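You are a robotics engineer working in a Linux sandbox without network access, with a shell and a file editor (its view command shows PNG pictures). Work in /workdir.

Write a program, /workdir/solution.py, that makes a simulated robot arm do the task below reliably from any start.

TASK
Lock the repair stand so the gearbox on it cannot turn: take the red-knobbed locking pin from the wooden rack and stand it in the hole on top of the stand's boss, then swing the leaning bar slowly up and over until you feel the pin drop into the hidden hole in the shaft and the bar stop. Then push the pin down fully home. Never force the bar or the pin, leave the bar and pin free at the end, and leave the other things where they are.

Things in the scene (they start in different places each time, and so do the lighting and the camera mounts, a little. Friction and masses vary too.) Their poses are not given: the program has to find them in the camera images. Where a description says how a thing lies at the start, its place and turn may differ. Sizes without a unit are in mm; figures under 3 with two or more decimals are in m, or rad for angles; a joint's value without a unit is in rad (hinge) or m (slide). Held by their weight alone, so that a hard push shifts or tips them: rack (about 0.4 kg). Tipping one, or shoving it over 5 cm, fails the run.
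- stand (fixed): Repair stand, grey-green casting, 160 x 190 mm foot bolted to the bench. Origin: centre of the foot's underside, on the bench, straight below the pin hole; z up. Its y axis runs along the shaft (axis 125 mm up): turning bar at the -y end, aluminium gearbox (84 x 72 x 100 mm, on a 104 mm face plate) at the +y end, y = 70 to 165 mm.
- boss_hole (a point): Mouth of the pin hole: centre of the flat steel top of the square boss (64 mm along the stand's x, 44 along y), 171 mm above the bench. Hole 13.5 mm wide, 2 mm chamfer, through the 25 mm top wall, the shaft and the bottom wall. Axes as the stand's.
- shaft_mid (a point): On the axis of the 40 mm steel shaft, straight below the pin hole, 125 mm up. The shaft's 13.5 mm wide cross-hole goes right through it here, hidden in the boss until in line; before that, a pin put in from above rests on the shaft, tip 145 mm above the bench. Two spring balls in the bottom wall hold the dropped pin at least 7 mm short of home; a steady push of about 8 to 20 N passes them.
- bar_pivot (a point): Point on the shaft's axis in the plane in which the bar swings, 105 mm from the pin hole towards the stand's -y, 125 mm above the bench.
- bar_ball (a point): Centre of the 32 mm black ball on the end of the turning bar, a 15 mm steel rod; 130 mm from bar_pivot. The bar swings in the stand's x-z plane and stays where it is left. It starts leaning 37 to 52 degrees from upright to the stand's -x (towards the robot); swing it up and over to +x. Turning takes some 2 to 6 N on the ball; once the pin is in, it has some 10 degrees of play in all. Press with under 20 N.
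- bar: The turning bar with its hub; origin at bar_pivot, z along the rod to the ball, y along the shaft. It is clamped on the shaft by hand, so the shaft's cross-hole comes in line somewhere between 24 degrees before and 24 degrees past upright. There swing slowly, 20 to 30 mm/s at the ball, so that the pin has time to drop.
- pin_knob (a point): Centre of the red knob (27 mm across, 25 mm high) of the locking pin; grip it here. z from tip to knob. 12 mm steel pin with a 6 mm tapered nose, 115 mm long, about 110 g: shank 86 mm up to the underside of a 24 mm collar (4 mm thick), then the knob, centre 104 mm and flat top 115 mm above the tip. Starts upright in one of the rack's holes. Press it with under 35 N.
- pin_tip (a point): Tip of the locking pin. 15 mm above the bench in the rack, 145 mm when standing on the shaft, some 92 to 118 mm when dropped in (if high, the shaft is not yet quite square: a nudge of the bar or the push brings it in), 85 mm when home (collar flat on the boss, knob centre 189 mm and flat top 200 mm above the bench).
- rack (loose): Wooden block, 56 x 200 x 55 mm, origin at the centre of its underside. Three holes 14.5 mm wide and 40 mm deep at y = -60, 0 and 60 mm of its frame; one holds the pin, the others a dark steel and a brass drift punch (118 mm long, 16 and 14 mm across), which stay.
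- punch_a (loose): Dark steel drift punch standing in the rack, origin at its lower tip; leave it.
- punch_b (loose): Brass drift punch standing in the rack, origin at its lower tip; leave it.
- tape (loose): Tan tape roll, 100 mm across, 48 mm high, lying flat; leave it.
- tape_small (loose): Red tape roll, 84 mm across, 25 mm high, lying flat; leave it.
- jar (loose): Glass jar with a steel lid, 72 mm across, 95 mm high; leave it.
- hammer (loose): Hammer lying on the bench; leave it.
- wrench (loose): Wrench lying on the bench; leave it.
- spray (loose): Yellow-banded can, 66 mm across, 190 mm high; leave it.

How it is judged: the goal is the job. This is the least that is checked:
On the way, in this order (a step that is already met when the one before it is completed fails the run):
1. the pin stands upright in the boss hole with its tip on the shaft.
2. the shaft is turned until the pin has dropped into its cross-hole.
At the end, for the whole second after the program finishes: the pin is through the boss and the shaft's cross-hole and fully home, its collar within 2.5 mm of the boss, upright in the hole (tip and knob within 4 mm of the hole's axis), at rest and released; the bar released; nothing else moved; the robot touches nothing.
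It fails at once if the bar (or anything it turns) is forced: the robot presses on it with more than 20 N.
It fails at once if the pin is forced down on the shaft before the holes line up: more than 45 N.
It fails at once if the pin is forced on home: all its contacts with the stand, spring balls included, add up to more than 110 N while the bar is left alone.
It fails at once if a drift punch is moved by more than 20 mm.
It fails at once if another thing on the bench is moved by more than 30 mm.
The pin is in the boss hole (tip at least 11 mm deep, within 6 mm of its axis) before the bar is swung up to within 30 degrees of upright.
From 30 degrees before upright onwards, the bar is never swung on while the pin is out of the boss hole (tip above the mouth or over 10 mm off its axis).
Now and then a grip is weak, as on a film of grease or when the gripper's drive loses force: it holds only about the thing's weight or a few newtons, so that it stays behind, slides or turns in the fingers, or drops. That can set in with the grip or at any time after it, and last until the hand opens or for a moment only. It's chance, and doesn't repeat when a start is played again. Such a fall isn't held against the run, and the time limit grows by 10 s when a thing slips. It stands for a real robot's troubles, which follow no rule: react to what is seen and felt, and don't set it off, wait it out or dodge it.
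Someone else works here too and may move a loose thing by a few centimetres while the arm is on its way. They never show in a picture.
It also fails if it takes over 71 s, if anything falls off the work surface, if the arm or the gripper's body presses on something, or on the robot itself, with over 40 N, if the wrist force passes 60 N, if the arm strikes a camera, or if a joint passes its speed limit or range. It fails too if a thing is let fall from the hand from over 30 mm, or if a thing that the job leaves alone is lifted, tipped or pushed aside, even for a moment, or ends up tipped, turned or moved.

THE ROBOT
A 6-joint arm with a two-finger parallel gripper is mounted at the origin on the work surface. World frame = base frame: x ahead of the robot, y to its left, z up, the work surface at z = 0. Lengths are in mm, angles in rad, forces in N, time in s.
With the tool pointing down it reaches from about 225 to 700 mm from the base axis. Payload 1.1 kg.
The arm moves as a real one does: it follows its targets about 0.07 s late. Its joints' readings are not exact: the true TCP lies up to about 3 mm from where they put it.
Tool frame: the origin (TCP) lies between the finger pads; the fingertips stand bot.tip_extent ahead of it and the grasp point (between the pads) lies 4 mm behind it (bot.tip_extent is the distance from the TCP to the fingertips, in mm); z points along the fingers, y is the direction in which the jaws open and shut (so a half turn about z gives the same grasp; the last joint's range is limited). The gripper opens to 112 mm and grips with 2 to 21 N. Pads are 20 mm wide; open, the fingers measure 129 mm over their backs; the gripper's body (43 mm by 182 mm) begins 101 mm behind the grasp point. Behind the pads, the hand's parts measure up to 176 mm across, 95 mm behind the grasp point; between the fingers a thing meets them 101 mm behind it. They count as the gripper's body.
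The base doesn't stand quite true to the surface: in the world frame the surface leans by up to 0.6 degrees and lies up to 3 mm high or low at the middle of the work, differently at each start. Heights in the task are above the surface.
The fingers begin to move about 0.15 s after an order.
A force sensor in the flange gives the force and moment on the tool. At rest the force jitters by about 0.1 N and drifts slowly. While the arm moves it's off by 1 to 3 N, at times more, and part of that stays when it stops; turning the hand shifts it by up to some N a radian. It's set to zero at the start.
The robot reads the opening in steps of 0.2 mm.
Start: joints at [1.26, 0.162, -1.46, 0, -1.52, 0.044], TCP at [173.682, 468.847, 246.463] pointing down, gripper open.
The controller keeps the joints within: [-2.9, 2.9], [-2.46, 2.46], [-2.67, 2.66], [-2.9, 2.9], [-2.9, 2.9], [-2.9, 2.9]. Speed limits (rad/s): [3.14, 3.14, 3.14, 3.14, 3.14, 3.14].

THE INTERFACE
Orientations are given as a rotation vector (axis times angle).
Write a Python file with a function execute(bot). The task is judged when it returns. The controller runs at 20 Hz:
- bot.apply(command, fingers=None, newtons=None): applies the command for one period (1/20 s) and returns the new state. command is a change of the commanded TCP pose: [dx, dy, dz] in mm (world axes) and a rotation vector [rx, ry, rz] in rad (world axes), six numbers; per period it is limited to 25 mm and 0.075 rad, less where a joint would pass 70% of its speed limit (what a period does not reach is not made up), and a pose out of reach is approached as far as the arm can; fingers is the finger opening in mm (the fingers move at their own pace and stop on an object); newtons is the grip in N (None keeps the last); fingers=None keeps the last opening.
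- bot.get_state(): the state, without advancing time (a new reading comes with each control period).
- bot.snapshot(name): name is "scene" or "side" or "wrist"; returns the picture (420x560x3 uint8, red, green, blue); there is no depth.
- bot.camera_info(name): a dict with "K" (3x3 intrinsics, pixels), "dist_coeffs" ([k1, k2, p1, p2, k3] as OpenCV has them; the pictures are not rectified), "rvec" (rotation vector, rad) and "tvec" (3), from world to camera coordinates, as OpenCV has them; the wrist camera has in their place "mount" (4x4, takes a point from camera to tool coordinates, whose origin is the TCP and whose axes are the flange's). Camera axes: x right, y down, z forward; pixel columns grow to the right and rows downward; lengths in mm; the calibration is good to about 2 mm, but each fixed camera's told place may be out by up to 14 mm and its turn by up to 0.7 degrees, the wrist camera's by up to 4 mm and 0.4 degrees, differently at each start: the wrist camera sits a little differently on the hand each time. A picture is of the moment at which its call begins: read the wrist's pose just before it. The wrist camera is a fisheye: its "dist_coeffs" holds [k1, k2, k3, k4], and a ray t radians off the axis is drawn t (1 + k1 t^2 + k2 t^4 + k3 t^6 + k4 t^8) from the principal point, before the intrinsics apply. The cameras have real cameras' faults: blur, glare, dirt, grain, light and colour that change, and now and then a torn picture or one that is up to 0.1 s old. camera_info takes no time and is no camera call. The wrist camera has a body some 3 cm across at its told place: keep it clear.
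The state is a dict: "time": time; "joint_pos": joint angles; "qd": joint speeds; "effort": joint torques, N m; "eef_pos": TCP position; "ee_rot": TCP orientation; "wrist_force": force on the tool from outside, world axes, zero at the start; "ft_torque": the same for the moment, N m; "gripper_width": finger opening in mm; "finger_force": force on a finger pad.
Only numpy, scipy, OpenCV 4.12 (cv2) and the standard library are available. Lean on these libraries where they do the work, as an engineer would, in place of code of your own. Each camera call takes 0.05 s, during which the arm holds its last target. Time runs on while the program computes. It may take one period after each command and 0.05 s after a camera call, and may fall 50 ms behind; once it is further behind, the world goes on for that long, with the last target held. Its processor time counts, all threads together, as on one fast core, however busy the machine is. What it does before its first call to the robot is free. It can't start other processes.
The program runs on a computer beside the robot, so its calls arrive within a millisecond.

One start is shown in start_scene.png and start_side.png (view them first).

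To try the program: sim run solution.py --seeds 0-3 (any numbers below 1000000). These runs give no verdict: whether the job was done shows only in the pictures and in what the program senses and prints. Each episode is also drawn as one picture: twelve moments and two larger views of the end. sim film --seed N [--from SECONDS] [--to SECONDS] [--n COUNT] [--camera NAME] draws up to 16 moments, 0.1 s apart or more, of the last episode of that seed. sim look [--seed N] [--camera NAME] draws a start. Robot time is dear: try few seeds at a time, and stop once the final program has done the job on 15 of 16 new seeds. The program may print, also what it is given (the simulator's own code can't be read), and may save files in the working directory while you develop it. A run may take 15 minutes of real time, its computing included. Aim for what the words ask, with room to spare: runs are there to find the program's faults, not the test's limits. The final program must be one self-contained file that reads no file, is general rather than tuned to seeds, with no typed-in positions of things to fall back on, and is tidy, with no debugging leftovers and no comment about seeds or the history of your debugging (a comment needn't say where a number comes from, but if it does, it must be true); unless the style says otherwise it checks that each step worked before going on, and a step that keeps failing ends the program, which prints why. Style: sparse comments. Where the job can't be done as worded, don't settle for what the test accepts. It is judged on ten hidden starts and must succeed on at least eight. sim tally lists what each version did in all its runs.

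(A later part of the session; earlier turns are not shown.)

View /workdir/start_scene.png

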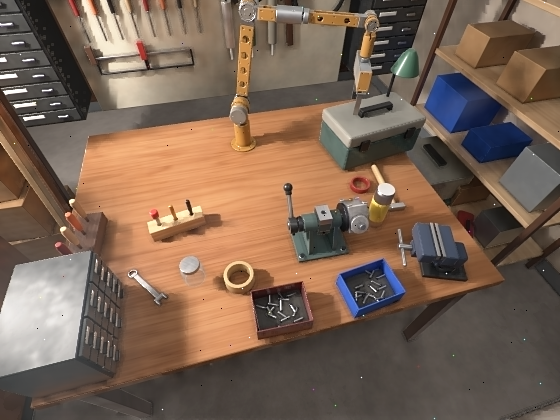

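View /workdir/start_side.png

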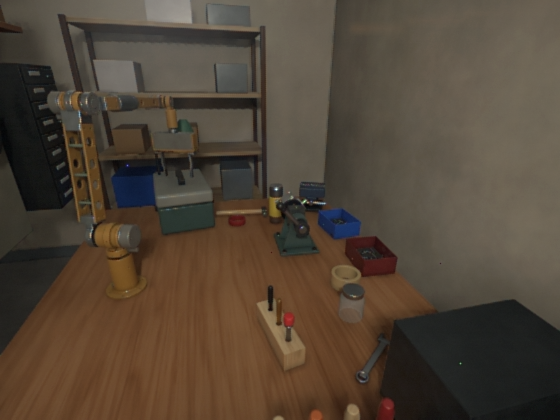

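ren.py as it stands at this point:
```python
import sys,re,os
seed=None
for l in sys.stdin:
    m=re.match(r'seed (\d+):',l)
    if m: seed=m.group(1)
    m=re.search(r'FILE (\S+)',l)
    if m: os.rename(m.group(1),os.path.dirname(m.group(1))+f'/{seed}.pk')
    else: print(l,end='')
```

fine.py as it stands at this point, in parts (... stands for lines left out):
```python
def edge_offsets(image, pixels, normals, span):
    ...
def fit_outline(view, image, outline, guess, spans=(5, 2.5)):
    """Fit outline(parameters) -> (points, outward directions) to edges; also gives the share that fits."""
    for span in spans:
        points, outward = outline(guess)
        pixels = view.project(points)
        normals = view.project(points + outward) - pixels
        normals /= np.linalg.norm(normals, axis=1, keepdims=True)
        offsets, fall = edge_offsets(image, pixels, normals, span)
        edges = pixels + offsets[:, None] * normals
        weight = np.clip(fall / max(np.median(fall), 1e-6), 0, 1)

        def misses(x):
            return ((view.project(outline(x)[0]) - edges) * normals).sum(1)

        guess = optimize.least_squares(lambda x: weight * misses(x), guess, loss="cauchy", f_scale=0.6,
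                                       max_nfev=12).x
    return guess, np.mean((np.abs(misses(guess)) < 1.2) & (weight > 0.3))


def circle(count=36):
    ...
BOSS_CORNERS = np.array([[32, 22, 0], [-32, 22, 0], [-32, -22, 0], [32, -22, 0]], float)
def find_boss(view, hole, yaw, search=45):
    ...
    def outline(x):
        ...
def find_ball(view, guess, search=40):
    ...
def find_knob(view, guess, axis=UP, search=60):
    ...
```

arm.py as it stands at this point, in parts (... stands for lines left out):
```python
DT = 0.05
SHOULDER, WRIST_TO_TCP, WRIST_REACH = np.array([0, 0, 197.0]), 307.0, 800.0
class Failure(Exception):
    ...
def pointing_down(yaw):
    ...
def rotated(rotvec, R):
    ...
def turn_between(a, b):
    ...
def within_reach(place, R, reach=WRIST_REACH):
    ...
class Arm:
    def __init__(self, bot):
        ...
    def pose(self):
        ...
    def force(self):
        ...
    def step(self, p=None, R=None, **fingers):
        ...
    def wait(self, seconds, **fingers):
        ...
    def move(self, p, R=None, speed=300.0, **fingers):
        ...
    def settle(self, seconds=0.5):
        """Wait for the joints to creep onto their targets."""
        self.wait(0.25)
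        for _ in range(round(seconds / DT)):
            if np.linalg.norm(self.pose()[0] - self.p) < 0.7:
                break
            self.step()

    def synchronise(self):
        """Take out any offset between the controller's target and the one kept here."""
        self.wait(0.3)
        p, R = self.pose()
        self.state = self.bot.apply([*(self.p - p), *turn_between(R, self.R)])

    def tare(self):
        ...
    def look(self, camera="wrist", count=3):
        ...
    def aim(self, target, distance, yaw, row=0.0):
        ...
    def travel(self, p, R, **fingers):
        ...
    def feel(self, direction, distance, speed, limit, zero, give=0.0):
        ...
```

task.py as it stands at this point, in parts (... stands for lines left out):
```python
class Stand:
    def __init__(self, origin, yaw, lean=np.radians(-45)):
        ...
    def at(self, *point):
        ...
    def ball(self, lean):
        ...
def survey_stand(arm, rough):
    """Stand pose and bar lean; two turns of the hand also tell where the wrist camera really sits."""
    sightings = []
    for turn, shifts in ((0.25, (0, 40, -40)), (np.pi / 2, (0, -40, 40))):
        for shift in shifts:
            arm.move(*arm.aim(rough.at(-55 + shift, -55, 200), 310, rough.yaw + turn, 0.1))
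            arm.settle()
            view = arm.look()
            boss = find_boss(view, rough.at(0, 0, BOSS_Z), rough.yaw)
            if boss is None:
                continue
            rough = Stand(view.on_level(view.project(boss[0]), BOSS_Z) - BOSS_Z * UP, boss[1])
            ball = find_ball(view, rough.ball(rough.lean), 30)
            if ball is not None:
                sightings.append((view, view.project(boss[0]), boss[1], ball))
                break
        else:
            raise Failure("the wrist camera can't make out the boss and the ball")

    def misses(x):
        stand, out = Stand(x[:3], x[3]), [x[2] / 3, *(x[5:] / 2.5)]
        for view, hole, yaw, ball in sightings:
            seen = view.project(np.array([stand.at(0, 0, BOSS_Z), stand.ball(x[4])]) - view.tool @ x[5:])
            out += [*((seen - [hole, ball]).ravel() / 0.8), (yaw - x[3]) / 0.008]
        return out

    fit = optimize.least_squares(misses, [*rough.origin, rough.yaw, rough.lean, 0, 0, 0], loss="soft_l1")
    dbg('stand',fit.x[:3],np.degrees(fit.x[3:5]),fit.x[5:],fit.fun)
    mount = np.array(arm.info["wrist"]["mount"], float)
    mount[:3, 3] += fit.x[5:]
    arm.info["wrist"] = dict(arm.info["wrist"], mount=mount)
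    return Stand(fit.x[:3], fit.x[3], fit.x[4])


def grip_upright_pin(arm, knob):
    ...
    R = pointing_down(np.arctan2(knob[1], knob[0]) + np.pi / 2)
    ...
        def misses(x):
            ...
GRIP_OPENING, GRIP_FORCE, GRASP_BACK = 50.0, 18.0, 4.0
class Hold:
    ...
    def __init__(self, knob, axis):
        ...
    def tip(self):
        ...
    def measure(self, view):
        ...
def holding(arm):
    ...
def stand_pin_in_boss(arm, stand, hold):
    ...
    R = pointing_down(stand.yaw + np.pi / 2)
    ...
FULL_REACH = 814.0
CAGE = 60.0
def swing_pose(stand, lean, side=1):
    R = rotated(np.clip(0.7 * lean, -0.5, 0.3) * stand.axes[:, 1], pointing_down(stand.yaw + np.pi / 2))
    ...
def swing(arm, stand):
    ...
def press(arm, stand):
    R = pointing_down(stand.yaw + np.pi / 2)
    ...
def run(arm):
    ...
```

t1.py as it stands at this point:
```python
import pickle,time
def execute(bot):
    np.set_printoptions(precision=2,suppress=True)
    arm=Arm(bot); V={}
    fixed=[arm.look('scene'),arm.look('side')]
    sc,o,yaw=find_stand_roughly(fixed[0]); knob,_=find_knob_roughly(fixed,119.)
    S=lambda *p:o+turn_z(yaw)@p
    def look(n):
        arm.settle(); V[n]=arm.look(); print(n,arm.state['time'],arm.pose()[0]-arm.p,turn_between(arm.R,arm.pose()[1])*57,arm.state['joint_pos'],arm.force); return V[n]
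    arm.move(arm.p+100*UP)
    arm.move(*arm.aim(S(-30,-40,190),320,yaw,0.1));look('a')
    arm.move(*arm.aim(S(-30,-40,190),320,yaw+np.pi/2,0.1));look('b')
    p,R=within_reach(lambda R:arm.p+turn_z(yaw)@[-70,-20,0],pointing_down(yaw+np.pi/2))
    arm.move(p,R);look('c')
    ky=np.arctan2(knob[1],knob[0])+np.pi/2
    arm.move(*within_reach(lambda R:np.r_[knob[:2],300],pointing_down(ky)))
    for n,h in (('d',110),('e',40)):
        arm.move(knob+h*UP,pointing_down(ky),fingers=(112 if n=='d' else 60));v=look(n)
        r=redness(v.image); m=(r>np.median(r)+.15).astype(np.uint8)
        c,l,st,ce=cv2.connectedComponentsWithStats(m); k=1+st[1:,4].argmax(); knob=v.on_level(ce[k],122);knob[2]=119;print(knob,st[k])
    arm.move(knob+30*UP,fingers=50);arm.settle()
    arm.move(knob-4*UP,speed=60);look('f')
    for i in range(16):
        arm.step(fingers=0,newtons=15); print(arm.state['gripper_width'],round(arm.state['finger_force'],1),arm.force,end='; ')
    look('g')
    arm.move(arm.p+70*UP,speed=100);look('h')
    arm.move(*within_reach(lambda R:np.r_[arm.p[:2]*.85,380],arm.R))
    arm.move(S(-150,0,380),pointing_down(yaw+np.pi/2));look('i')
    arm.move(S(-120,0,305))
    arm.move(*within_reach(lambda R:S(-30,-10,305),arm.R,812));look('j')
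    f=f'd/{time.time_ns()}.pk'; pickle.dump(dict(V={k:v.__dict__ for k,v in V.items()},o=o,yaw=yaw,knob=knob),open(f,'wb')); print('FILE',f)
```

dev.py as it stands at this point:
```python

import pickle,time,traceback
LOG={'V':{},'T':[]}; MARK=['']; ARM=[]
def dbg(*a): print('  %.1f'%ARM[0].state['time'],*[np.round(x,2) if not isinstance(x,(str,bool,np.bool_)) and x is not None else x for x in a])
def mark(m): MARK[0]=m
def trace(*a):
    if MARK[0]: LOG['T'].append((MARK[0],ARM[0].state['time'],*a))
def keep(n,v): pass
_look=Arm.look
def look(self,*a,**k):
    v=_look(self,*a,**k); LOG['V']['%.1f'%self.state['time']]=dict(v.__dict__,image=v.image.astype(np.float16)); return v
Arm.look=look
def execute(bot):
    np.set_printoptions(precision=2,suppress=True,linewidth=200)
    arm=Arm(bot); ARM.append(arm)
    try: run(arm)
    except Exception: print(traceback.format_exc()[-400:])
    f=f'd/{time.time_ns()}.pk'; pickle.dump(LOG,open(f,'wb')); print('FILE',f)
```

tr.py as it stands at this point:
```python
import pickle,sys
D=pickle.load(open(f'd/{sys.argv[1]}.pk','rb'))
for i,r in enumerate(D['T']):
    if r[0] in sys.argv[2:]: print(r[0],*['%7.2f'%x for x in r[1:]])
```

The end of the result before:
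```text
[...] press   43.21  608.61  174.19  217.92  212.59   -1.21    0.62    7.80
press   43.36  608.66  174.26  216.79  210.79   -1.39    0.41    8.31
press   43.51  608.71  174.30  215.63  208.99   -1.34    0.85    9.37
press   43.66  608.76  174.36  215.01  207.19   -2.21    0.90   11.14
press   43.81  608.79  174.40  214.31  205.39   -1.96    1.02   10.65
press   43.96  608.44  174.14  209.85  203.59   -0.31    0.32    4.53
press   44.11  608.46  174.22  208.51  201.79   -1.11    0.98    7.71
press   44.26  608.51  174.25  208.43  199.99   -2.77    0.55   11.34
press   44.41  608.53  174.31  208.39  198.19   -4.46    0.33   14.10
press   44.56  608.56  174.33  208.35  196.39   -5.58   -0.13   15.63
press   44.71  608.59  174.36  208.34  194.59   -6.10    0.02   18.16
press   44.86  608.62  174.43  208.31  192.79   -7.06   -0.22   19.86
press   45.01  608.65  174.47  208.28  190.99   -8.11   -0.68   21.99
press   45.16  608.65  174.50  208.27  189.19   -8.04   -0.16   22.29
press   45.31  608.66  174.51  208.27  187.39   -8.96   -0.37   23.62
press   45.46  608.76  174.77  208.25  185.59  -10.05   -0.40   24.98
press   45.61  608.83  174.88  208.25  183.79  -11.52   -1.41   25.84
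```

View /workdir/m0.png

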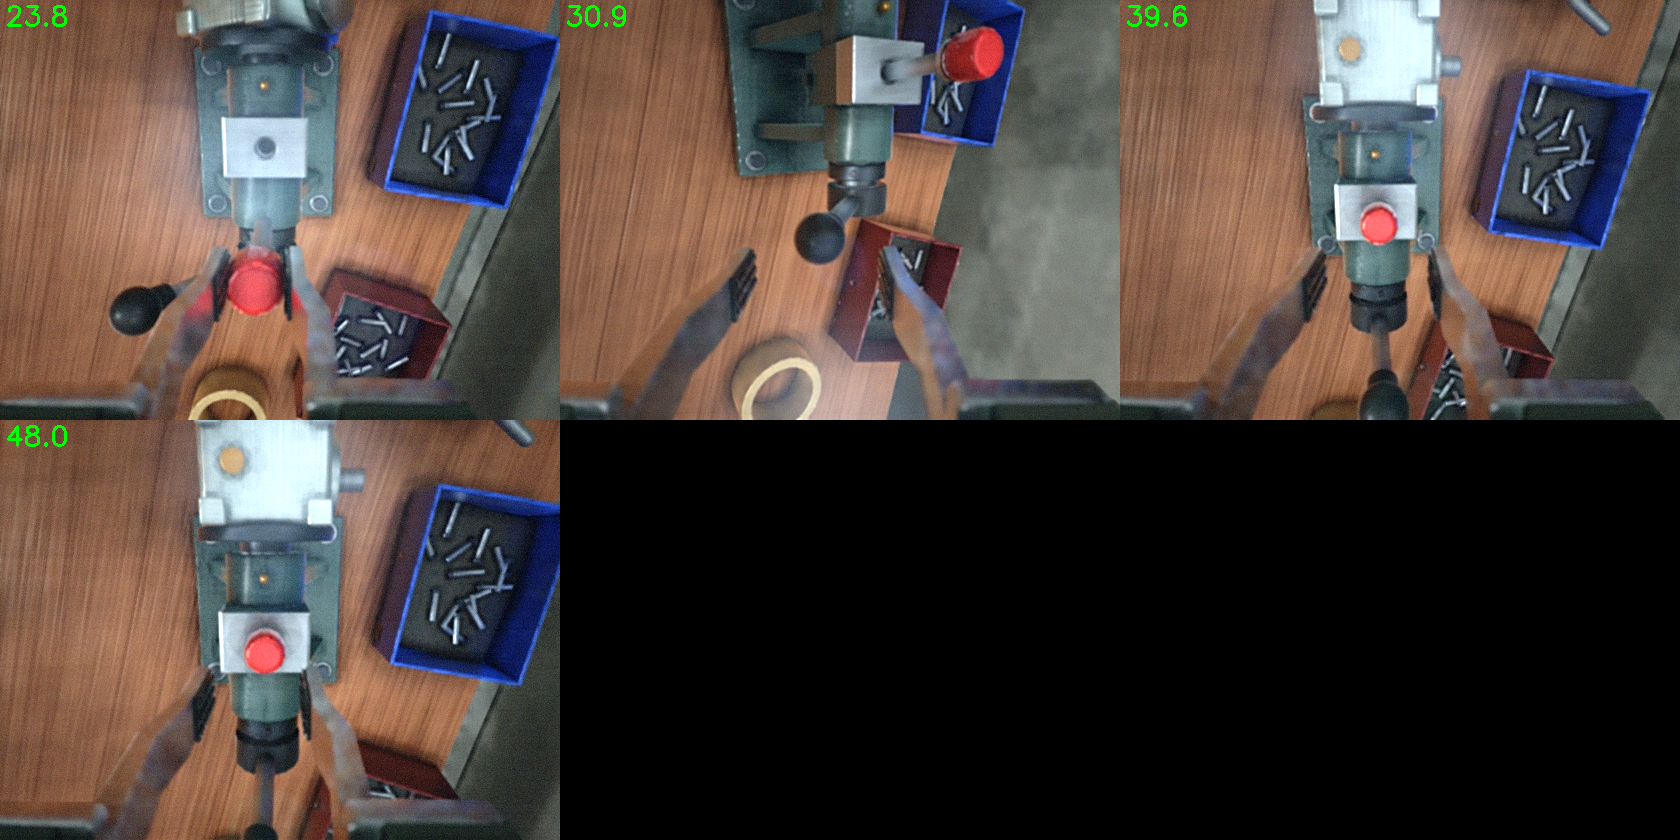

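```bash
cd /workdir; cat > solution.py <<'E'
"""Lock the repair stand: stand the pin in the boss, swing the bar until the pin drops, press it home."""
import cv2
import numpy as np
from scipy import optimize
from scipy.spatial.transform import Rotation

cv2.setNumThreads(1)

# Lengths in mm, angles in rad, forces in N.
BOSS_Z, SHAFT_Z, BAR_Y, BAR_LENGTH, BALL_R = 171.0, 125.0, -105.0, 130.0, 16.0
BOSS_CORNERS = np.array([[32, 22, 0], [-32, 22, 0], [-32, -22, 0], [32, -22, 0]], float)
PIN_LENGTH, KNOB_UP, KNOB_R = 115.0, 104.0, 13.5
RIM_R, RIM_UP = 12.5, 9.5  # the knob's rounded top edge, above the knob's centre
TIP_IN_RACK, TIP_ON_SHAFT, TIP_HOME = 15.0, 145.0, 85.0
LYING_SLOPE = np.radians(4.8)  # a lying pin rests on its knob and its nose

DT = 0.05
REACH = (225.0, 700.0)
SHOULDER, WRIST_TO_TCP = np.array([0, 0, 197.0]), 307.0
EASY_REACH, FULL_REACH = 800.0, 814.0  # shoulder to wrist
GRASP_BACK, GRIP_OPENING, GRIP_FORCE = 4.0, 50.0, 18.0
CAGE_OPENING = 60.0
SWING_SPEED, SWING_END = 21.0, np.radians(38)
BAR_LIMIT, PRESS_LIMIT = 14.0, 28.0
UP = np.array([0, 0, 1.0])


class Failure(Exception):
    pass


# ---------------------------------------------------------------- geometry

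def unit(v):
    return np.asarray(v, float) / np.linalg.norm(v)


def heading(v):
    return np.arctan2(v[1], v[0])


def wrapped(angle):
    return (angle + np.pi) % (2 * np.pi) - np.pi


def circle(count):
    angles = np.linspace(0, 2 * np.pi, count, endpoint=False)
    return np.stack([np.cos(angles), np.sin(angles)], 1)


def square_to(v):
    """Two unit vectors at right angles to v and to each other."""
    return np.linalg.svd(np.asarray(v)[None])[2][1:]


def turn_z(angle):
    return Rotation.from_rotvec([0, 0, angle]).as_matrix()


def rotated(rotvec, R):
    return Rotation.from_rotvec(rotvec).as_matrix() @ R


def turn_between(a, b):
    return Rotation.from_matrix(b @ a.T).as_rotvec()


def pointing_down(yaw):
    return turn_z(yaw) @ np.diag([1.0, -1.0, -1.0])


def tilt_and_yaw(p, R):
    """R as a tilt of a hand pointing down; the yaw is taken on the side that the last joint can reach."""
    tilt = Rotation.align_vectors([R[:, 2]], [-UP])[0].as_rotvec()
    return tilt, heading(p) + wrapped(heading(rotated(-tilt, R)[:, 0]) - heading(p))


def within_reach(point, R, offset=(0, 0, 0), reach=EASY_REACH):
    """Hand pose with its tool point `offset` at `point`, leaning outwards if the arm is too short for R."""
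    axis = unit(np.cross(point, UP))

    def pose(lean):
        leaning = rotated(lean * axis, R)
        return point - leaning @ offset, leaning

    def excess(lean):
        p, leaning = pose(lean)
        return np.linalg.norm(p - WRIST_TO_TCP * leaning[:, 2] - SHOULDER) - reach

    if excess(0) <= 0:
        return pose(0)
    if excess(0.9) > 0:
        raise Failure(f"{np.round(point)} is out of reach")
    return pose(optimize.brentq(excess, 0, 0.9, xtol=1e-5))


def ball_in_stand(lean):
    return np.array([BAR_LENGTH * np.sin(lean), BAR_Y, SHAFT_Z + BAR_LENGTH * np.cos(lean)])


class Stand:
    def __init__(self, origin, yaw, lean=np.radians(-45)):
        self.origin, self.yaw, self.lean = np.array(origin, float), yaw, lean
        self.axes = turn_z(yaw)
        self.hand = pointing_down(yaw + np.pi / 2)  # jaws along the stand's x, camera towards the gearbox

    def at(self, *point):
        return self.origin + self.axes @ point

    def ball(self, lean):
        return self.at(*ball_in_stand(lean))


# ---------------------------------------------------------------- vision

class View:
    """A picture, scaled so that exposure doesn't matter, with the pose and optics of its camera."""

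    def __init__(self, frames, info, hand=None):
        a, b, c = frames
        median = np.maximum(np.minimum(a, b), np.minimum(np.maximum(a, b), c)).astype(np.float32)
        self.image = median / max(float(np.median(median[::8, ::8, 0])), 4.0)
        self.K = np.array(info["K"], float)
        self.dist = np.array(info["dist_coeffs"], float)
        self.fisheye = hand is not None
        if self.fisheye:
            self.tcp, self.tool = hand
            mount = np.array(info["mount"], float)
            self.R = self.tool @ mount[:3, :3]
            self.eye = self.tcp + self.tool @ mount[:3, 3]
        else:
            self.R = Rotation.from_rotvec(np.ravel(info["rvec"])).as_matrix().T
            self.eye = -self.R @ np.ravel(info["tvec"])

    def project(self, points):
        points = np.asarray(points, float)
        c = (points.reshape(-1, 3) - self.eye) @ self.R
        if self.fisheye:
            r = np.hypot(c[:, 0], c[:, 1]) + 1e-9
            t = np.minimum(np.arctan2(r, c[:, 2]), 0.85)
            xy = c[:, :2] * (t * np.polyval([*self.dist[::-1], 1], t * t) / r)[:, None]
        elif self.dist.any():
            xy = cv2.projectPoints(c, np.zeros(3), np.zeros(3), np.eye(3), self.dist)[0][:, 0]
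        else:
            xy = c[:, :2] / np.maximum(c[:, 2:], 1)
        return (xy * self.K.diagonal()[:2] + self.K[:2, 2]).reshape(points.shape[:-1] + (2,))

    def on_plane(self, pixel, point, normal=UP):
        undistort = cv2.fisheye.undistortPoints if self.fisheye else cv2.undistortPoints
        ray = self.R @ [*undistort(np.array(pixel, float).reshape(1, 1, 2), self.K, self.dist).ravel(), 1]
        return self.eye + ray * ((point - self.eye) @ normal) / (ray @ normal)

    def pixels_per_mm(self, point):
        return np.linalg.norm(self.project(point + self.R[:, 0]) - self.project(point))


def sample(image, pixels, border=cv2.BORDER_REPLICATE):
    """Bilinear samples of a one-channel image at an array of pixels of any shape."""
    flat = np.asarray(pixels, np.float32).reshape(-1, 2)
    grid = np.resize(flat, (len(flat) // 1024 + 1, 1024, 2))
    values = cv2.remap(image, grid, None, cv2.INTER_LINEAR, borderMode=border)
    return values.ravel()[:len(flat)].reshape(pixels.shape[:-1])


def redness(image):
    """High on red, about zero on wood and on grey."""
    r, g, b = cv2.split(cv2.GaussianBlur(image, (0, 0), 0.8))
    return (r - np.maximum(g, b) - np.maximum(g - b, 0)) / (r + 0.15)


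def red_spots(view, radius):
    """Response to red spots of this radius in pixels that have no red around them."""
    core = cv2.GaussianBlur(redness(view.image), (0, 0), radius / 2)
    ring = np.zeros((int(5 * radius) | 1,) * 2, np.uint8)
    cv2.circle(ring, (len(ring) // 2,) * 2, len(ring) // 2, 1)
    return core - cv2.dilate(core, ring)


def find_knob_roughly(views, z):
    """Score and place of the red spot at height z on which the views agree best."""
    xs, ys = np.arange(0, 780, 4.0), np.arange(-780, 780, 4.0)
    grid = np.stack([*np.meshgrid(xs, ys), np.full((len(ys), len(xs)), z)], -1)
    total = 0
    for view in views:
        middle = view.on_plane(view.K[:2, 2], z * UP) if view.fisheye else np.array([np.mean(REACH), 0, z])
        spots = red_spots(view, KNOB_R * view.pixels_per_mm(middle))
        spots = np.maximum(sample(spots, view.project(grid), cv2.BORDER_CONSTANT), 0)
        total = total + np.sqrt(cv2.GaussianBlur(cv2.dilate(spots, np.ones((9, 9))), (0, 0), 2))
    radius = np.hypot(grid[..., 0], grid[..., 1])
    total[(radius < REACH[0]) | (radius > REACH[1] + 60)] = 0
    best = np.unravel_index(total.argmax(), total.shape)
    return total[best], grid[best]


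def find_stand_roughly(view):
    """Search for a green casting, a grey gearbox and a dark ball with wood around them."""
    r, g, _ = cv2.split(cv2.GaussianBlur(view.image, (0, 0), 1.0))
    cool = (g - r) / (g + r + 0.1)
    xs, ys = np.arange(200, 720, 16), np.arange(-500, 500, 16)
    wood = np.median(sample(cool, view.project([[x, y, 0] for x in xs for y in ys])))
    green = np.clip((cool - wood) / 0.25, 0, 1)
    not_wood = np.clip((cool - wood) / 0.12, 0, 1)
    dark = np.clip(2 * (1 - r / cv2.GaussianBlur(r + 0.01, (0, 0), 6)), 0, 1)
    casting = [[x, y, 12] for x in (-60, 0, 60) for y in (-55, 0, 55)]
    casting += [[0, -55, 150], [0, -35, 150], [0, 40, 150], [0, 0, 70]]
    gearbox = [[x, y, 160] for x in (-25, 25) for y in (100, 150)]
    around = [[115, y, 0] for y in (-60, 0, 60)] + [[x, -110, 0] for x in (-60, 0, 60)] + [[60, 110, 0]]
    balls = [ball_in_stand(lean) for lean in np.radians([-52, -47, -42, -37])]

    def best(xs, ys, yaws):
        origins = np.array([[x, y, 0] for x in xs for y in ys if np.hypot(x, y) < REACH[1] + 30], float)

        def at(feature, points, yaw):
            return sample(feature, view.project(origins[:, None] + np.array(points) @ turn_z(yaw).T))

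        scores = np.array([at(green, casting, yaw).mean(1) + 0.4 * at(not_wood, gearbox, yaw).mean(1)
                           - 0.7 * at(not_wood, around, yaw).mean(1) + 0.7 * at(dark, balls, yaw).max(1)
                           for yaw in yaws])
        i, j = np.unravel_index(scores.argmax(), scores.shape)
        return scores[i, j], origins[j], yaws[i]

    _, origin, yaw = best(xs, ys, np.radians(np.arange(-48, 49, 8)))
    steps = np.arange(-24, 25, 4)
    score, origin, yaw = best(origin[0] + steps, origin[1] + steps, yaw + np.radians(np.arange(-14, 15, 2)))
    return Stand(origin, yaw) if score > 0.9 else None


def edge_offsets(image, pixels, normals, span):
    """Signed distance along each normal to the image's steepest fall, and the size of that fall."""
    steps = np.arange(-span - 1, span + 1.01, 0.5)
    profile = sample(image, pixels[:, None] + steps[:, None] * normals[:, None])
    fall, steps = profile[:, :-4] - profile[:, 4:], steps[2:-2]
    weight = np.clip(fall - 0.7 * fall.max(1, keepdims=True), 0, None) + 1e-9
    weight *= np.abs(steps - steps[fall.argmax(1), None]) <= 1.5
    return (weight * steps).sum(1) / weight.sum(1), fall.max(1)


def fit_outline(view, image, outline, guess, spans):
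    """Fit outline(parameters) -> (points, outward directions) to edges; also gives the share that fits."""
    for span in spans:
        points, outward = outline(guess)
        pixels = view.project(points)
        normals = view.project(points + outward) - pixels
        normals /= np.linalg.norm(normals, axis=1, keepdims=True) + 1e-9
        offsets, fall = edge_offsets(image, pixels, normals, span)
        edges = pixels + offsets[:, None] * normals
        weight = np.clip(fall / max(np.median(fall), 1e-6), 0, 1)

        def misses(x):
            return ((view.project(outline(x)[0]) - edges) * normals).sum(1)

        guess = optimize.least_squares(lambda x: weight * misses(x), guess, loss="cauchy", f_scale=0.6,
                                       max_nfev=12).x
    return guess, np.mean((np.abs(misses(guess)) < 1.2) & (weight > 0.3))


def find_disc(view, image, guess, across, rim, radius, search):
    """Pixel of the centre of a bright disc near the guess, in the plane spanned by `across`, or None."""
    steps = np.arange(-search, search + 1, 1.5)
    centres = guess + np.stack(np.meshgrid(steps, steps), -1).reshape(-1, 2) @ across
    pixels = view.project(centres)[:, None] - view.project(guess)
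    inside, outside = (sample(image, pixels + view.project(guess + r * rim)) for r in (radius - 3, radius + 3))
    contrast = np.clip(inside - outside, -0.3, 0.3).mean(1)
    centre, share = fit_outline(view, image, lambda x: (x + radius * rim, rim), centres[contrast.argmax()],
                                (3 * view.pixels_per_mm(guess), 2.5))
    return view.project(centre) if contrast.max() > 0.11 and share > 0.5 else None


def find_ball(view, guess, search):
    dark = -cv2.GaussianBlur(np.log(view.image[..., 0] + 0.15), (0, 0), 0.8)
    across = square_to(guess - view.eye)
    return find_disc(view, dark, guess, across, circle(36) @ across, BALL_R, search)


def find_rim(view, knob, search, axis=UP):
    """Pixel of the centre of the knob's top rim, from the part of it that is seen in outline, or None."""
    top, across = knob + RIM_UP * axis, square_to(axis)
    rim = circle(48) @ across
    rim = rim[rim @ unit(view.eye - top) < 0.12]
    return find_disc(view, redness(view.image), top, across, rim, RIM_R, search)


def find_boss(view, stand, search):
    """Pixel of the hole and yaw of the stand, from the bright top of the boss, or None."""
    light = cv2.GaussianBlur(np.log(view.image[..., 2] + view.image[..., 0] + 0.15), (0, 0), 0.7)
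    x, y = np.meshgrid(*[np.arange(-search - 42, search + 43, 1.5)] * 2)
    plane = stand.at(0, 0, BOSS_Z) + np.stack([x, y, 0 * x], -1) @ stand.axes.T
    from_above = sample(light, view.project(plane))
    u, v = np.meshgrid(*[np.arange(-42, 43, 1.5)] * 2)
    matches = []
    for turn in np.radians(np.arange(-18, 19, 3)):
        along, across = u * np.cos(turn) + v * np.sin(turn), v * np.cos(turn) - u * np.sin(turn)
        template = (np.abs(along) < 32) & (np.abs(across) < 22) & (np.hypot(u, v) > 7)
        match = cv2.matchTemplate(from_above, template.astype(np.float32), cv2.TM_CCOEFF_NORMED)
        _, score, _, (col, row) = cv2.minMaxLoc(match)
        matches.append((score, *plane[row + len(u) // 2, col + len(u) // 2], stand.yaw + turn))
    score, *guess = max(matches)
    t = np.linspace(0.08, 0.92, 14)[:, None, None]
    edge = (BOSS_CORNERS * (1 - t) + np.roll(BOSS_CORNERS, -1, 0) * t).reshape(-1, 3)
    outward = np.tile([[0, 1, 0], [-1, 0, 0], [0, -1, 0], [1, 0, 0]], (len(t), 1))
    fit, share = fit_outline(view, light, lambda x: (x[:3] + edge @ turn_z(x[3]).T, outward @ turn_z(x[3]).T),
                             guess, (4, 2))
    return (view.project(fit[:3]), fit[3]) if score > 0.4 and share > 0.55 else None


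def find_lying_pin(view, guess, search):
    """Knob centre and heading from knob to tip of a pin lying near the guess, or None."""
    radius = KNOB_R * view.pixels_per_mm(guess)
    spots, red = red_spots(view, radius), redness(view.image)
    near = cv2.circle(np.zeros(red.shape, np.uint8), view.project(guess).round().astype(int).tolist(),
                      int(radius * search / KNOB_R), 1, -1)
    _, contrast, _, (col, row) = cv2.minMaxLoc(spots, near)
    if contrast < 0.1:
        return None
    blob = red > cv2.GaussianBlur(red, (0, 0), radius / 2)[row, col] - 0.6 * contrast
    blob &= cv2.circle(np.zeros(red.shape, np.uint8), (col, row), int(1.8 * radius), 1, -1) > 0
    blob = cv2.morphologyEx(blob.astype(np.uint8), cv2.MORPH_OPEN, np.ones((3, 3)))
    if blob.sum() < radius ** 2:
        return None
    moments = cv2.moments(cv2.convexHull(cv2.findNonZero(blob)))
    knob = view.on_plane([moments["m10"] / moments["m00"], moments["m01"] / moments["m00"]], guess)

    # The shank is a strip that is greyer than the wood on both its sides.
    r, _, b = cv2.split(cv2.GaussianBlur(view.image, (0, 0), 0.8))
    grey = (b - r) / (b + r + 0.1)
    ahead = np.c_[circle(360), np.full(360, -LYING_SLOPE)]
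    shank = knob + ahead[:, None] * np.arange(24, 96, 3.0)[:, None]
    left = np.cross(UP, ahead)[:, None]

    def strip(*sides):
        return np.mean([sample(grey, view.project(shank + side * left)) for side in sides], axis=0)

    core = strip(-4, -2, 0, 2, 4)
    score = np.clip(np.minimum(core - strip(8, 10), core - strip(-8, -10)), -0.1, 0.2).mean(1)
    return (knob, heading(ahead[score.argmax()])) if score.max() > 0.02 else None


# ---------------------------------------------------------------- arm

class Arm:
    """Keeps the commanded pose (p, R) and turns changes of it into the controller's steps."""

    def __init__(self, bot):
        self.bot = bot
        self.cameras = {name: dict(bot.camera_info(name)) for name in ("scene", "side", "wrist")}
        self.mount = self.cameras["wrist"]["mount"] = np.array(self.cameras["wrist"]["mount"], float)
        self.state = bot.get_state()
        self.p, self.R = self.pose()

    def pose(self):
        return np.array(self.state["eef_pos"], float), Rotation.from_rotvec(self.state["ee_rot"]).as_matrix()

    def force(self):
        return np.array(self.state["wrist_force"], float)

    def holds_knob(self):
        return 20 < self.state["gripper_width"] < 32

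    def report(self, text):
        print(f"{self.state['time']:5.1f} s  {text}")

    def step(self, p=None, R=None, **fingers):
        p, R = self.p if p is None else p, self.R if R is None else R
        self.state = self.bot.apply([*(p - self.p), *turn_between(self.R, R)], **fingers)
        self.p, self.R = p, R

    def wait(self, seconds, **fingers):
        for _ in range(round(seconds / DT)):
            self.step(**fingers)

    def settle(self):
        """Wait for the joints to creep onto their targets."""
        self.wait(0.25)
        for _ in range(10):
            if np.linalg.norm(self.pose()[0] - self.p) < 0.7:
                break
            self.step()

    def synchronise(self):
        """Take out any offset between the controller's target and the one kept here."""
        self.wait(0.3)
        p, R = self.pose()
        self.state = self.bot.apply([*(self.p - p), *turn_between(R, self.R)])

    def tare(self):
        readings = []
        for _ in range(4):
            self.step()
            readings.append(self.force())
        return np.mean(readings, axis=0)

    def move(self, p, R=None, speed=400.0, spin=1.3, **fingers):
        start, R = self.p, self.R if R is None else R
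        (tilt0, yaw0), (tilt1, yaw1) = tilt_and_yaw(start, self.R), tilt_and_yaw(p, R)
        distance, turn = np.linalg.norm(p - start), np.linalg.norm([*(tilt1 - tilt0), yaw1 - yaw0])
        seconds = max(1.5 * distance / speed, 1.5 * turn / spin, np.sqrt(distance / 220), np.sqrt(turn))
        for u in np.linspace(0, 1, int(seconds / DT) + 2)[1:]:
            u = u * u * (3 - 2 * u)
            self.step(start + u * (p - start),
                      rotated(tilt0 + u * (tilt1 - tilt0), pointing_down(yaw0 + u * (yaw1 - yaw0))), **fingers)

    def rise_to(self, z, **fingers):
        if self.p[2] < z - 5:
            self.move(*within_reach(np.r_[self.p[:2], z], self.R), **fingers)

    def travel(self, p, R, level=290.0, **fingers):
        """Go to a pose, keeping at least at `level` on the way unless it is close by."""
        if np.linalg.norm((p - self.p)[:2]) > 120:
            self.rise_to(level, **fingers)
            if p[2] < level - 5:
                self.move(*within_reach(np.r_[p[:2], level], R), **fingers)
        self.move(p, R, **fingers)

    def feel(self, direction, distance, speed, limit, zero, give=0.0):
        """Advance until the force against the motion passes the limit (True), yielding sideways by `give`."""
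        for _ in range(int(np.ceil(distance / (speed * DT)))):
            force = self.force() - zero
            against = -force @ direction
            if against > limit or np.linalg.norm(force) > limit + 5:
                return True
            sideways = force + against * direction
            sideways *= max(0.0, 1 - 0.8 / (np.linalg.norm(sideways) + 1e-9))
            stride = min(speed * DT, distance)
            distance -= stride
            self.step(self.p + stride * direction + np.clip(give * sideways, -0.8, 0.8))
        return False

    def back_off(self, distance):
        """Rise from where the hand really is, which under load is not where it was sent."""
        self.move(self.pose()[0] + distance * UP, speed=120)

    def look(self, camera="wrist"):
        frames, poses = [], []
        for _ in range(3):
            poses.append(self.pose())
            frames.append(self.bot.snapshot(camera))
            self.state = self.bot.get_state()
        return View(frames, self.cameras[camera], poses[1] if camera == "wrist" else None)

    def look_from(self, p, R, **fingers):
        self.travel(p, R, **fingers)
        self.settle()
        return self.look()

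    def camera_over(self, point, height, R):
        """Hand pose that puts the wrist camera this high above a point."""
        return within_reach(point + height * UP, R, self.mount[:3, 3])


# ---------------------------------------------------------------- finding the stand

def survey_stand(arm, stand):
    """Stand pose and bar lean; two turns of the hand also tell where the wrist camera really sits."""
    ahead = (arm.mount @ [0, -30, 310, 1])[:3]
    sightings = []
    for turn in (0.25, np.pi / 2):
        for x, y in ((-55, -55), (-15, -70), (-90, -35)):
            view = arm.look_from(*within_reach(stand.at(x, y, 200), pointing_down(stand.yaw + turn), ahead))
            boss = find_boss(view, stand, 45)
            if boss is None:
                continue
            stand = Stand(view.on_plane(boss[0], BOSS_Z * UP) - BOSS_Z * UP, boss[1])
            ball = find_ball(view, stand.ball(stand.lean), 28)
            if ball is not None:
                sightings.append((view, *boss, ball))
                break
        else:
            raise Failure("the wrist camera can't make out the boss and the ball")

    def misses(x):
        trial, shift = Stand(x[:3], x[3]), x[5:]
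        out = [x[2] / 3, *(shift / 2.5)]
        for view, hole, yaw, ball in sightings:
            seen = view.project(np.array([trial.at(0, 0, BOSS_Z), trial.ball(x[4])]) - view.tool @ shift)
            out += [*((seen - [hole, ball]).ravel() / 0.8), (yaw - x[3]) / 0.008]
        return out

    fit = optimize.least_squares(misses, [*stand.origin, stand.yaw, stand.lean, 0, 0, 0], loss="soft_l1")
    if np.abs(fit.fun).max() > 8:
        return None
    arm.mount[:3, 3] += fit.x[5:]
    arm.report(f"stand at {fit.x[:3].round(1)}, turned {np.degrees(fit.x[3]):.1f} deg, "
               f"bar at {np.degrees(fit.x[4]):.1f} deg")
    return Stand(fit.x[:3], fit.x[3], fit.x[4])


# ---------------------------------------------------------------- fetching the pin

class Hold:
    """Knob centre and pin axis (tip to knob) in tool coordinates."""

    def __init__(self, arm, knob, axis):
        p, R = arm.pose()
        self.knob, self.axis = R.T @ (knob - p), R.T @ axis
        self.knob[1] = self.axis[1] = 0  # the jaws centre the knob and square it

    @property
    def tip(self):
        return self.knob - KNOB_UP * self.axis

    def upright(self, yaw):
        """Hand orientation that holds the pin upright."""
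        R = pointing_down(yaw)
        return rotated(Rotation.align_vectors([UP], [R @ self.axis])[0].as_rotvec(), R)

    def update(self, view):
        """Follow the knob in the picture if its top faces the camera; gives how far the pin slid out."""
        axis, knob = view.tool @ self.axis, view.tcp + view.tool @ self.knob
        if axis @ unit(view.eye - knob) < 0.7:
            return 0.0
        pixel = find_rim(view, knob, 14, axis)
        if pixel is None:
            return 0.0
        slides = np.arange(-45, 30, 0.5)
        misses = np.linalg.norm(view.project(knob + (RIM_UP - slides[:, None]) * axis) - pixel, axis=1)
        slid = slides[misses.argmin()]
        if abs(slid) < 4:  # too little to tell from a shift across the pads
            slid = 0.0
        rim = view.on_plane(pixel, knob + (RIM_UP - slid) * axis, axis)
        self.knob = view.tool.T @ (rim - RIM_UP * axis - view.tcp)
        return slid


def grip_standing_pin(arm, knob):
    R = pointing_down(heading(knob) + np.pi / 2)
    above = arm.look_from(*arm.camera_over(knob, 230, R), fingers=70)
    first = find_rim(above, knob, 70)
    if first is None:
        return None
    knob = above.on_plane(first, knob + RIM_UP * UP) - RIM_UP * UP
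    aslant = arm.look_from(knob + 35 * UP, R, fingers=GRIP_OPENING)
    second = find_rim(aslant, knob, 40)
    if second is None:
        return None

    def misses(x):
        rim = x + RIM_UP * UP
        return [*(above.project(rim) - first), *(aslant.project(rim) - second), (x[2] - knob[2]) / 4]

    fit = optimize.least_squares(misses, knob)
    if np.abs(fit.fun).max() > 3:
        return None
    knob = fit.x
    arm.move(np.r_[knob[:2], arm.p[2]])
    if not arm.feel(-UP, arm.p[2] - knob[2] + GRASP_BACK, 50, 4, arm.tare()):
        arm.settle()
        view = arm.look()
        pixel = find_rim(view, knob, 40)
        if pixel is not None and np.linalg.norm((view.on_plane(pixel, knob + RIM_UP * UP) - view.tcp)[:2]) < 6:
            arm.wait(0.5, fingers=0, newtons=GRIP_FORCE)
            hold = Hold(arm, knob, UP)
            arm.move(arm.p + 55 * UP, speed=120)
            return hold
    arm.back_off(55)
    return None


def grip_lying_pin(arm, knob):
    """Grip a fallen pin with the hand slanted along it, so that it can be turned upright."""
    R = pointing_down(heading(knob))
    found = find_lying_pin(arm.look_from(*arm.camera_over(knob, 350, R), fingers=80), knob, 90)
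    if found is None:
        return None
    knob, towards_tip = found
    flipped = abs(wrapped(towards_tip - heading(knob))) > np.radians(120)
    R = pointing_down(towards_tip + np.pi * flipped)
    for _ in range(3):
        found = find_lying_pin(arm.look_from(*arm.camera_over(knob, 310, R)), knob, 50)
        if found is None:
            return None
        still = np.linalg.norm(found[0] - knob) < 5
        knob, towards_tip = found
        if still:
            break
    ahead = turn_z(towards_tip)[:, 0]
    R = rotated(np.radians(30) * np.cross(ahead, UP), pointing_down(towards_tip + np.pi * flipped))
    p, R = within_reach(knob + 45 * UP, R, (0, 0, -1), FULL_REACH)
    arm.move(p, R, spin=0.7, fingers=GRIP_OPENING)
    arm.synchronise()
    zero = arm.tare()
    touched = arm.feel(-UP, 32, 50, 3, zero) or arm.feel(-UP, 24, 20, 3, zero)
    p, R = arm.pose()
    fingertip = p[2] + arm.bot.tip_extent * R[2, 2] - 10 * abs(R[2, 0])
    if not touched or fingertip > 9:
        arm.back_off(130)
        return None
    knob[2] = fingertip + KNOB_R
    arm.back_off(1)
    arm.wait(0.55, fingers=0, newtons=GRIP_FORCE)
    hold = Hold(arm, knob, unit(LYING_SLOPE * UP - ahead))
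    arm.move(arm.p + 130 * UP, speed=200)
    return hold


def locate_pin(arm, views):
    """Best guesses of the knob, standing in the rack and lying on the bench, the likelier first."""
    guesses = [(*find_knob_roughly(views, TIP_IN_RACK + KNOB_UP), grip_standing_pin),
               (*find_knob_roughly(views, KNOB_R), grip_lying_pin)]
    guesses = [guess[1:] for guess in sorted(guesses, key=lambda guess: -guess[0]) if guess[0] > 0.4]
    if not guesses:
        arm.report("the pin is not in sight")
    return guesses


def fetch_pin(arm, guesses):
    for knob, grip in guesses:
        hold = grip(arm, knob)
        if hold is not None:
            return hold if arm.holds_knob() else None
    return None


# ---------------------------------------------------------------- standing it in the boss

def stand_pin_in_boss(arm, stand, hold):
    """Carry the pin to the boss and let go of it on the shaft; False if it is lost on the way."""
    R = hold.upright(stand.yaw + np.pi / 2)
    # The way in passes over the ball and then beside it, from the stand's -x.
    arm.travel(*within_reach(stand.at(-140, 5, 268), R, hold.tip), level=368)
    if not arm.holds_knob():
        return False
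    arm.move(*within_reach(stand.at(-80, -5, BOSS_Z + 45), R, hold.tip))
    boss = None
    for y in (-55, -40, -65):
        view = arm.look_from(*within_reach(stand.at(0, y, BOSS_Z + 30), R, hold.tip, FULL_REACH))
        if not arm.holds_knob():
            return False
        boss = find_boss(view, stand, 12)
        if boss is not None:
            break
    slid = hold.update(view)
    if slid:
        arm.report(f"the pin has slid {slid:.0f} mm in the fingers")
    hole = stand.at(0, 0, BOSS_Z)
    if boss is not None:
        hole = view.on_plane(boss[0], hole)
    bore = BOSS_Z - TIP_ON_SHAFT
    for x, y in ((0, 0), (0, 5), (0, -5), (5, 0), (-5, 0), (0, 10), (0, -10), (5, 7), (-5, -7), (-5, 7), (5, -7)):
        arm.move(*within_reach(hole + stand.axes @ [x, y, 9], R, hold.tip, FULL_REACH), speed=150)
        arm.settle()
        if not arm.holds_knob():
            return False
        arm.feel(-UP, 9 + bore + 8, 20, 4, arm.tare(), give=0.25)
        view = arm.look()
        if not arm.holds_knob():
            break
        hold.update(view)
        depth = (hole - view.tcp - view.tool @ hold.tip)[2]
        arm.report(f"pin tip {depth:.1f} mm into the boss")
        if depth > bore - 10:
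            break
        arm.back_off(max(depth, 0) + 7)
    else:
        raise Failure("the pin doesn't find the hole in the boss")
    arm.back_off(0)
    arm.wait(0.45, fingers=CAGE_OPENING)
    arm.move(*within_reach(arm.p - 20 * arm.R[:, 2] + 25 * UP, arm.R))
    return True


def pin_stands_in_boss(arm, stand):
    """Look at the pin from over the ball, where the hand goes next."""
    knob = stand.at(0, 0, TIP_ON_SHAFT + KNOB_UP)
    arm.move(*within_reach(stand.at(-60, -60, 300), stand.hand))
    return any(find_rim(arm.look_from(*over_ball(stand, height)), knob, 12) is not None for height in (55, 90))


# ---------------------------------------------------------------- swinging the bar

def at_ball(stand, lean, side):
    """Open hand around the ball, a pad touching it if side is 1 (pushing to +x) or -1."""
    R = rotated(np.clip(0.7 * lean, -0.5, 0.3) * stand.axes[:, 1], stand.hand)
    return within_reach(stand.ball(lean), R, (0, -side * (CAGE_OPENING / 2 - BALL_R), -2))


def over_ball(stand, height):
    p, R = at_ball(stand, stand.lean, 0)
    return within_reach(p - height * R[:, 2], R)


def swing_bar(arm, stand, goal):
    """Push the ball along its arc towards the goal lean; True if the bar stopped short of it."""
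    side = np.sign(goal - stand.lean)
    arm.move(*over_ball(stand, 55), fingers=CAGE_OPENING)
    p, R = at_ball(stand, stand.lean, 0)
    zero = arm.tare()
    if arm.feel(unit(p - arm.p), np.linalg.norm(p - arm.p), 70, 6, zero):
        arm.back_off(50)
        raise Failure("the fingers met something on the way down to the ball")
    lean = stand.lean - 0.04 * side
    arm.move(*at_ball(stand, lean, side))
    zero, pushes, stopped = arm.tare(), [], False
    while side * (goal - lean) > 0 and not stopped:
        lean += side * (35 if lean < np.radians(-34) else SWING_SPEED) * DT / BAR_LENGTH
        arm.step(*at_ball(stand, lean, side))
        force = (zero - arm.force()) @ stand.axes
        pushes.append(side * (force[0] * np.cos(lean) - force[2] * np.sin(lean)))
        # The stop is a rise over the running drag, which is known once the bar has got going.
        moving = side * (lean - stand.lean) > np.radians(9)
        rise = pushes[-1] - np.median(pushes[-16:])
        stopped = np.linalg.norm(force) > BAR_LIMIT or (moving and rise > 4)
    stand.lean = lean - side * np.linalg.norm(arm.pose()[0] - arm.p) / BAR_LENGTH
    arm.move(*at_ball(stand, stand.lean, 0))
    arm.report(f"bar {'stopped' if stopped else 'swung'} at {np.degrees(stand.lean):.1f} deg, "
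               f"pushed with up to {max(pushes):.1f} N")
    arm.move(*over_ball(stand, 45))
    return stopped


def touch_knob(arm, stand):
    """Set the closed fingertips on the knob; gives the pin tip's height and the force's zero."""
    clear = TIP_ON_SHAFT + PIN_LENGTH + arm.bot.tip_extent + 12
    arm.rise_to(stand.origin[2] + clear, fingers=0)
    arm.move(*within_reach(stand.at(0, 0, clear), stand.hand, reach=FULL_REACH), fingers=0)
    arm.settle()
    zero = arm.tare()
    if not arm.feel(-UP, clear - TIP_HOME - PIN_LENGTH + 4, 40, 3, zero):
        arm.back_off(100)
        raise Failure("there is no pin in the boss")
    return arm.pose()[0][2] - stand.origin[2] - arm.bot.tip_extent - PIN_LENGTH, zero


def clear_pin(arm, stand):
    arm.back_off(8)
    arm.rise_to(stand.origin[2] + 295)


def drop_pin(arm, stand):
    """Swing until the pin has dropped; leaves the fingertips on the knob and gives the force's zero."""
    goal = SWING_END
    for _ in range(4):
        stopped = swing_bar(arm, stand, goal)
        tip, zero = touch_knob(arm, stand)
        arm.report(f"pin tip {tip:.1f} mm above the bench")
        if tip < TIP_ON_SHAFT - 15:
            return zero
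        clear_pin(arm, stand)
        if not stopped:
            goal = -np.sign(goal) * SWING_END
    raise Failure("the pin doesn't drop into the shaft")


# ---------------------------------------------------------------- pressing it home

def press_pin(arm, stand, zero):
    """Press on the knob, then feel for the boss on both sides of it; gives the gap under the collar."""
    home = stand.origin[2] + TIP_HOME + PIN_LENGTH + arm.bot.tip_extent
    arm.feel(-UP, 75, 14, 22, zero, give=0.15)
    if arm.pose()[0][2] > home + 3:
        arm.feel(-UP, 50, 8, PRESS_LIMIT, zero, give=0.15)
        arm.wait(0.3)
    top = arm.pose()[0]
    arm.back_off(8)
    arm.move(np.r_[stand.origin[:2], arm.p[2]], stand.hand, fingers=44)
    arm.wait(0.45)
    zero = arm.tare()
    if not (arm.feel(-UP, arm.p[2] - home + 19, 50, 4, zero) or arm.feel(-UP, 22, 20, 4, zero)):
        clear_pin(arm, stand)
        raise Failure("the fingers don't find the top of the boss")
    gap = top[2] - arm.pose()[0][2] - (TIP_HOME + PIN_LENGTH - BOSS_Z)
    clear_pin(arm, stand)
    arm.report(f"collar {gap:.1f} mm above the boss")
    return gap


def seat_pin(arm, stand, zero):
    for nudge in (np.radians(-5), np.radians(3), None):
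        if abs(press_pin(arm, stand, zero)) < 2.5:
            return
        if nudge is not None:
            swing_bar(arm, stand, stand.lean + nudge)
            _, zero = touch_knob(arm, stand)
    raise Failure("the pin won't go home")


# ---------------------------------------------------------------- the job

def lock_stand(arm):
    for _ in range(3):
        views = [arm.look("scene"), arm.look("side")]
        rough = find_stand_roughly(views[0])
        if rough is not None:
            break
    else:
        raise Failure("the stand is not in sight")
    guesses = locate_pin(arm, views)
    arm.move(arm.p + 80 * UP)
    arm.synchronise()
    stand = survey_stand(arm, rough) or survey_stand(arm, rough)
    if stand is None:
        raise Failure("the views of the stand don't agree")

    for _ in range(5):
        hold = fetch_pin(arm, guesses)
        if hold is not None and stand_pin_in_boss(arm, stand, hold) and pin_stands_in_boss(arm, stand):
            break
        arm.report("the pin is neither in the hand nor in the boss: looking for it")
        arm.rise_to(arm.p[2] + 30, fingers=80)
        arm.settle()
        guesses = locate_pin(arm, [arm.look("scene"), arm.look("side"), arm.look()])
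    else:
        raise Failure("the pin can't be brought to the boss")

    seat_pin(arm, stand, drop_pin(arm, stand))


def execute(bot):
    arm = Arm(bot)
    try:
        lock_stand(arm)
        arm.report("done: the stand is locked")
    except Failure as failure:
        arm.report(f"giving up: {failure}")
E
cat > dev.py <<'E'

import pickle,time,traceback
LOG={'V':{},'T':[]}
_look=Arm.look
def look(self,*a,**k):
    v=_look(self,*a,**k); LOG['V']['%.1f'%self.state['time']]=dict(v.__dict__,image=v.image.astype(np.float16)); return v
Arm.look=look
_step=Arm.step
def step(self,*a,**k):
    _step(self,*a,**k); s=self.state
    LOG['T'].append((s['time'],*self.p,*(s['eef_pos']-self.p),*s['wrist_force'],s['gripper_width'],*s['joint_pos'][3:]))
Arm.step=step
def spy(name):
    f=globals()[name]
    def g(*a,**k):
        r=f(*a,**k); print('        ',name,r if not isinstance(r,Hold) else r.__dict__); return r
    globals()[name]=g
for n in ('find_knob_roughly','find_lying_pin','grip_standing_pin','grip_lying_pin'): spy(n)
_execute=execute
def execute(bot):
    np.set_printoptions(precision=2,suppress=True,linewidth=200)
    try: _execute(bot)
    except Exception: print(traceback.format_exc()[-700:])
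    f=f'd/{time.time_ns()}.pk'; pickle.dump(LOG,open(f,'wb')); print('FILE',f)
E
cat > tr.py <<'E'
import pickle,sys
D=pickle.load(open(f'd/{sys.argv[1]}.pk','rb'))
for r in [r for r in D['T'] if float(sys.argv[2])<=r[0]<=float(sys.argv[3])][::int(sys.argv[4]) if len(sys.argv)>4 else 1]: print(*['%7.2f'%x for x in r])
E
cat solution.py dev.py > p5.py; sim run p5.py --seeds 3-8 | python3 ren.py
```

```text
seed 3: ran (42.33 s, 0.08 s of it while the program computed)
  peaks (forces smoothed over 0.04 s; joint_speed as a share of its limit): {'wrist_N': 21.68, 'joint_speed': 0.41}
  printed:
             find_knob_roughly (np.float32(1.0799592), array([ 544., -452.,  119.]))
             find_knob_roughly (np.float32(0.6174825), array([ 592. , -360. ,   13.5]))
      6.3 s  stand at [602.1 130.4  -0.1], turned 1.4 deg, bar at -36.2 deg
             grip_standing_pin {'knob': array([ 0.01,  0.  , -3.9 ]), 'axis': array([ 0.,  0., -1.])}
     22.5 s  pin tip 27.1 mm into the boss
     32.2 s  bar stopped at 4.4 deg, pushed with up to 7.1 N
     35.6 s  pin tip 93.4 mm above the bench
     41.0 s  collar -0.2 mm above the boss
     41.0 s  done: the stand is locked
seed 4: ran (44.24 s, 0.09 s of it while the program computed)
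  peaks (forces smoothed over 0.04 s; joint_speed as a share of its limit): {'wrist_N': 28.41, 'joint_speed': 0.45}
  printed:
             find_knob_roughly (np.float32(1.1971178), array([ 496., -336.,  119.]))
             find_knob_roughly (np.float32(0.6879284), array([ 392. , -356. ,   13.5]))
      6.8 s  stand at [602.1  46.1  -0.5], turned -14.7 deg, bar at -43.9 deg
             grip_standing_pin {'knob': array([-0.17,  0.  , -5.21]), 'axis': array([-0.,  0., -1.])}
     22.8 s  pin tip 28.5 mm into the boss
     32.7 s  bar stopped at 1.3 deg, pushed with up to 7.2 N
     36.4 s  pin tip 98.0 mm above the bench
     42.9 s  collar -0.2 mm above the boss
     42.9 s  done: the stand is locked
seed 5: ran (41.59 s, 0.09 s of it while the program computed)
  peaks (forces smoothed over 0.04 s; joint_speed as a share of its limit): {'wrist_N': 21.83, 'joint_speed': 0.42}
  printed:
             find_knob_roughly (np.float32(1.0907505), array([ 376., -236.,  119.]))
             find_knob_roughly (np.float32(0.6255204), array([400. , -68. ,  13.5]))
      6.9 s  stand at [560.8  44.8  -1.8], turned -7.8 deg, bar at -36.9 deg
             grip_standing_pin {'knob': array([ 0.1 ,  0.  , -5.05]), 'axis': array([-0.,  0., -1.])}
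     22.5 s  pin tip 26.5 mm into the boss
     31.4 s  bar stopped at 1.0 deg, pushed with up to 4.7 N
     35.2 s  pin tip 96.1 mm above the bench
     40.3 s  collar 0.1 mm above the boss
     40.3 s  done: the stand is locked
seed 6: ran (44.39 s, 0.09 s of it while the program computed)
  peaks (forces smoothed over 0.04 s; joint_speed as a share of its limit): {'wrist_N': 21.68, 'joint_speed': 0.58}
  printed:
             find_knob_roughly (np.float32(1.0903621), array([ 632., -276.,  119.]))
             find_knob_roughly (np.float32(0.7674149), array([ 700. , -128. ,   13.5]))
      7.3 s  stand at [696.2  -2.7   2.6], turned -4.8 deg, bar at -50.3 deg
             grip_standing_pin {'knob': array([-0.31,  0.  , -5.27]), 'axis': array([-0.,  0., -1.])}
     18.3 s  the pin has slid -6 mm in the fingers
     21.8 s  pin tip 22.7 mm into the boss
     33.3 s  bar stopped at 12.8 deg, pushed with up to 7.5 N
     37.2 s  pin tip 93.9 mm above the bench
     43.1 s  collar -0.1 mm above the boss
     43.1 s  done: the stand is locked
seed 7: ran (45.43 s, 0.07 s of it while the program computed)
  peaks (forces smoothed over 0.04 s; joint_speed as a share of its limit): {'wrist_N': 22.21, 'joint_speed': 0.47}
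  printed:
             find_knob_roughly (np.float32(1.1686387), array([ 352., -368.,  119.]))
             find_knob_roughly (np.float32(0.5876347), array([ 236. , -388. ,   13.5]))
      5.8 s  stand at [612.7 256.2   1.1], turned -9.8 deg, bar at -41.1 deg
             grip_standing_pin {'knob': array([ 0.33,  0.  , -4.77]), 'axis': array([-0.,  0., -1.])}
     23.2 s  pin tip 25.0 mm into the boss
     35.2 s  bar stopped at 24.0 deg, pushed with up to 5.4 N
     38.7 s  pin tip 97.6 mm above the bench
     44.1 s  collar -0.0 mm above the boss
     44.1 s  done: the stand is locked
seed 8: ran (43.68 s, 0.07 s of it while the program computed)
  peaks (forces smoothed over 0.04 s; joint_speed as a share of its limit): {'wrist_N': 21.51, 'joint_speed': 0.5}
  printed:
             find_knob_roughly (np.float32(1.1257715), array([ 400., -260.,  119.]))
             find_knob_roughly (np.float32(0.62389255), array([ 404. , -136. ,   13.5]))
      6.5 s  stand at [589.1 245.8   0.2], turned 9.1 deg, bar at -49.1 deg
             grip_standing_pin {'knob': array([-0.29,  0.  , -5.09]), 'axis': array([-0.,  0., -1.])}
     23.0 s  pin tip 28.6 mm into the boss
     33.2 s  bar stopped at 1.2 deg, pushed with up to 6.2 N
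     37.0 s  pin tip 94.7 mm above the bench
     42.4 s  collar -0.0 mm above the boss
     42.4 s  done: the stand is locked
seed 3 drawn, picture: /workdir/pics/film_35_3.png
seed 4 drawn, picture: /workdir/pics/film_35_4.png
seed 5 drawn, picture: /workdir/pics/film_35_5.png
seed 6 drawn, picture: /workdir/pics/film_35_6.png
seed 7 drawn, picture: /workdir/pics/film_35_7.png
seed 8 drawn, picture: /workdir/pics/film_35_8.png
6 run
```

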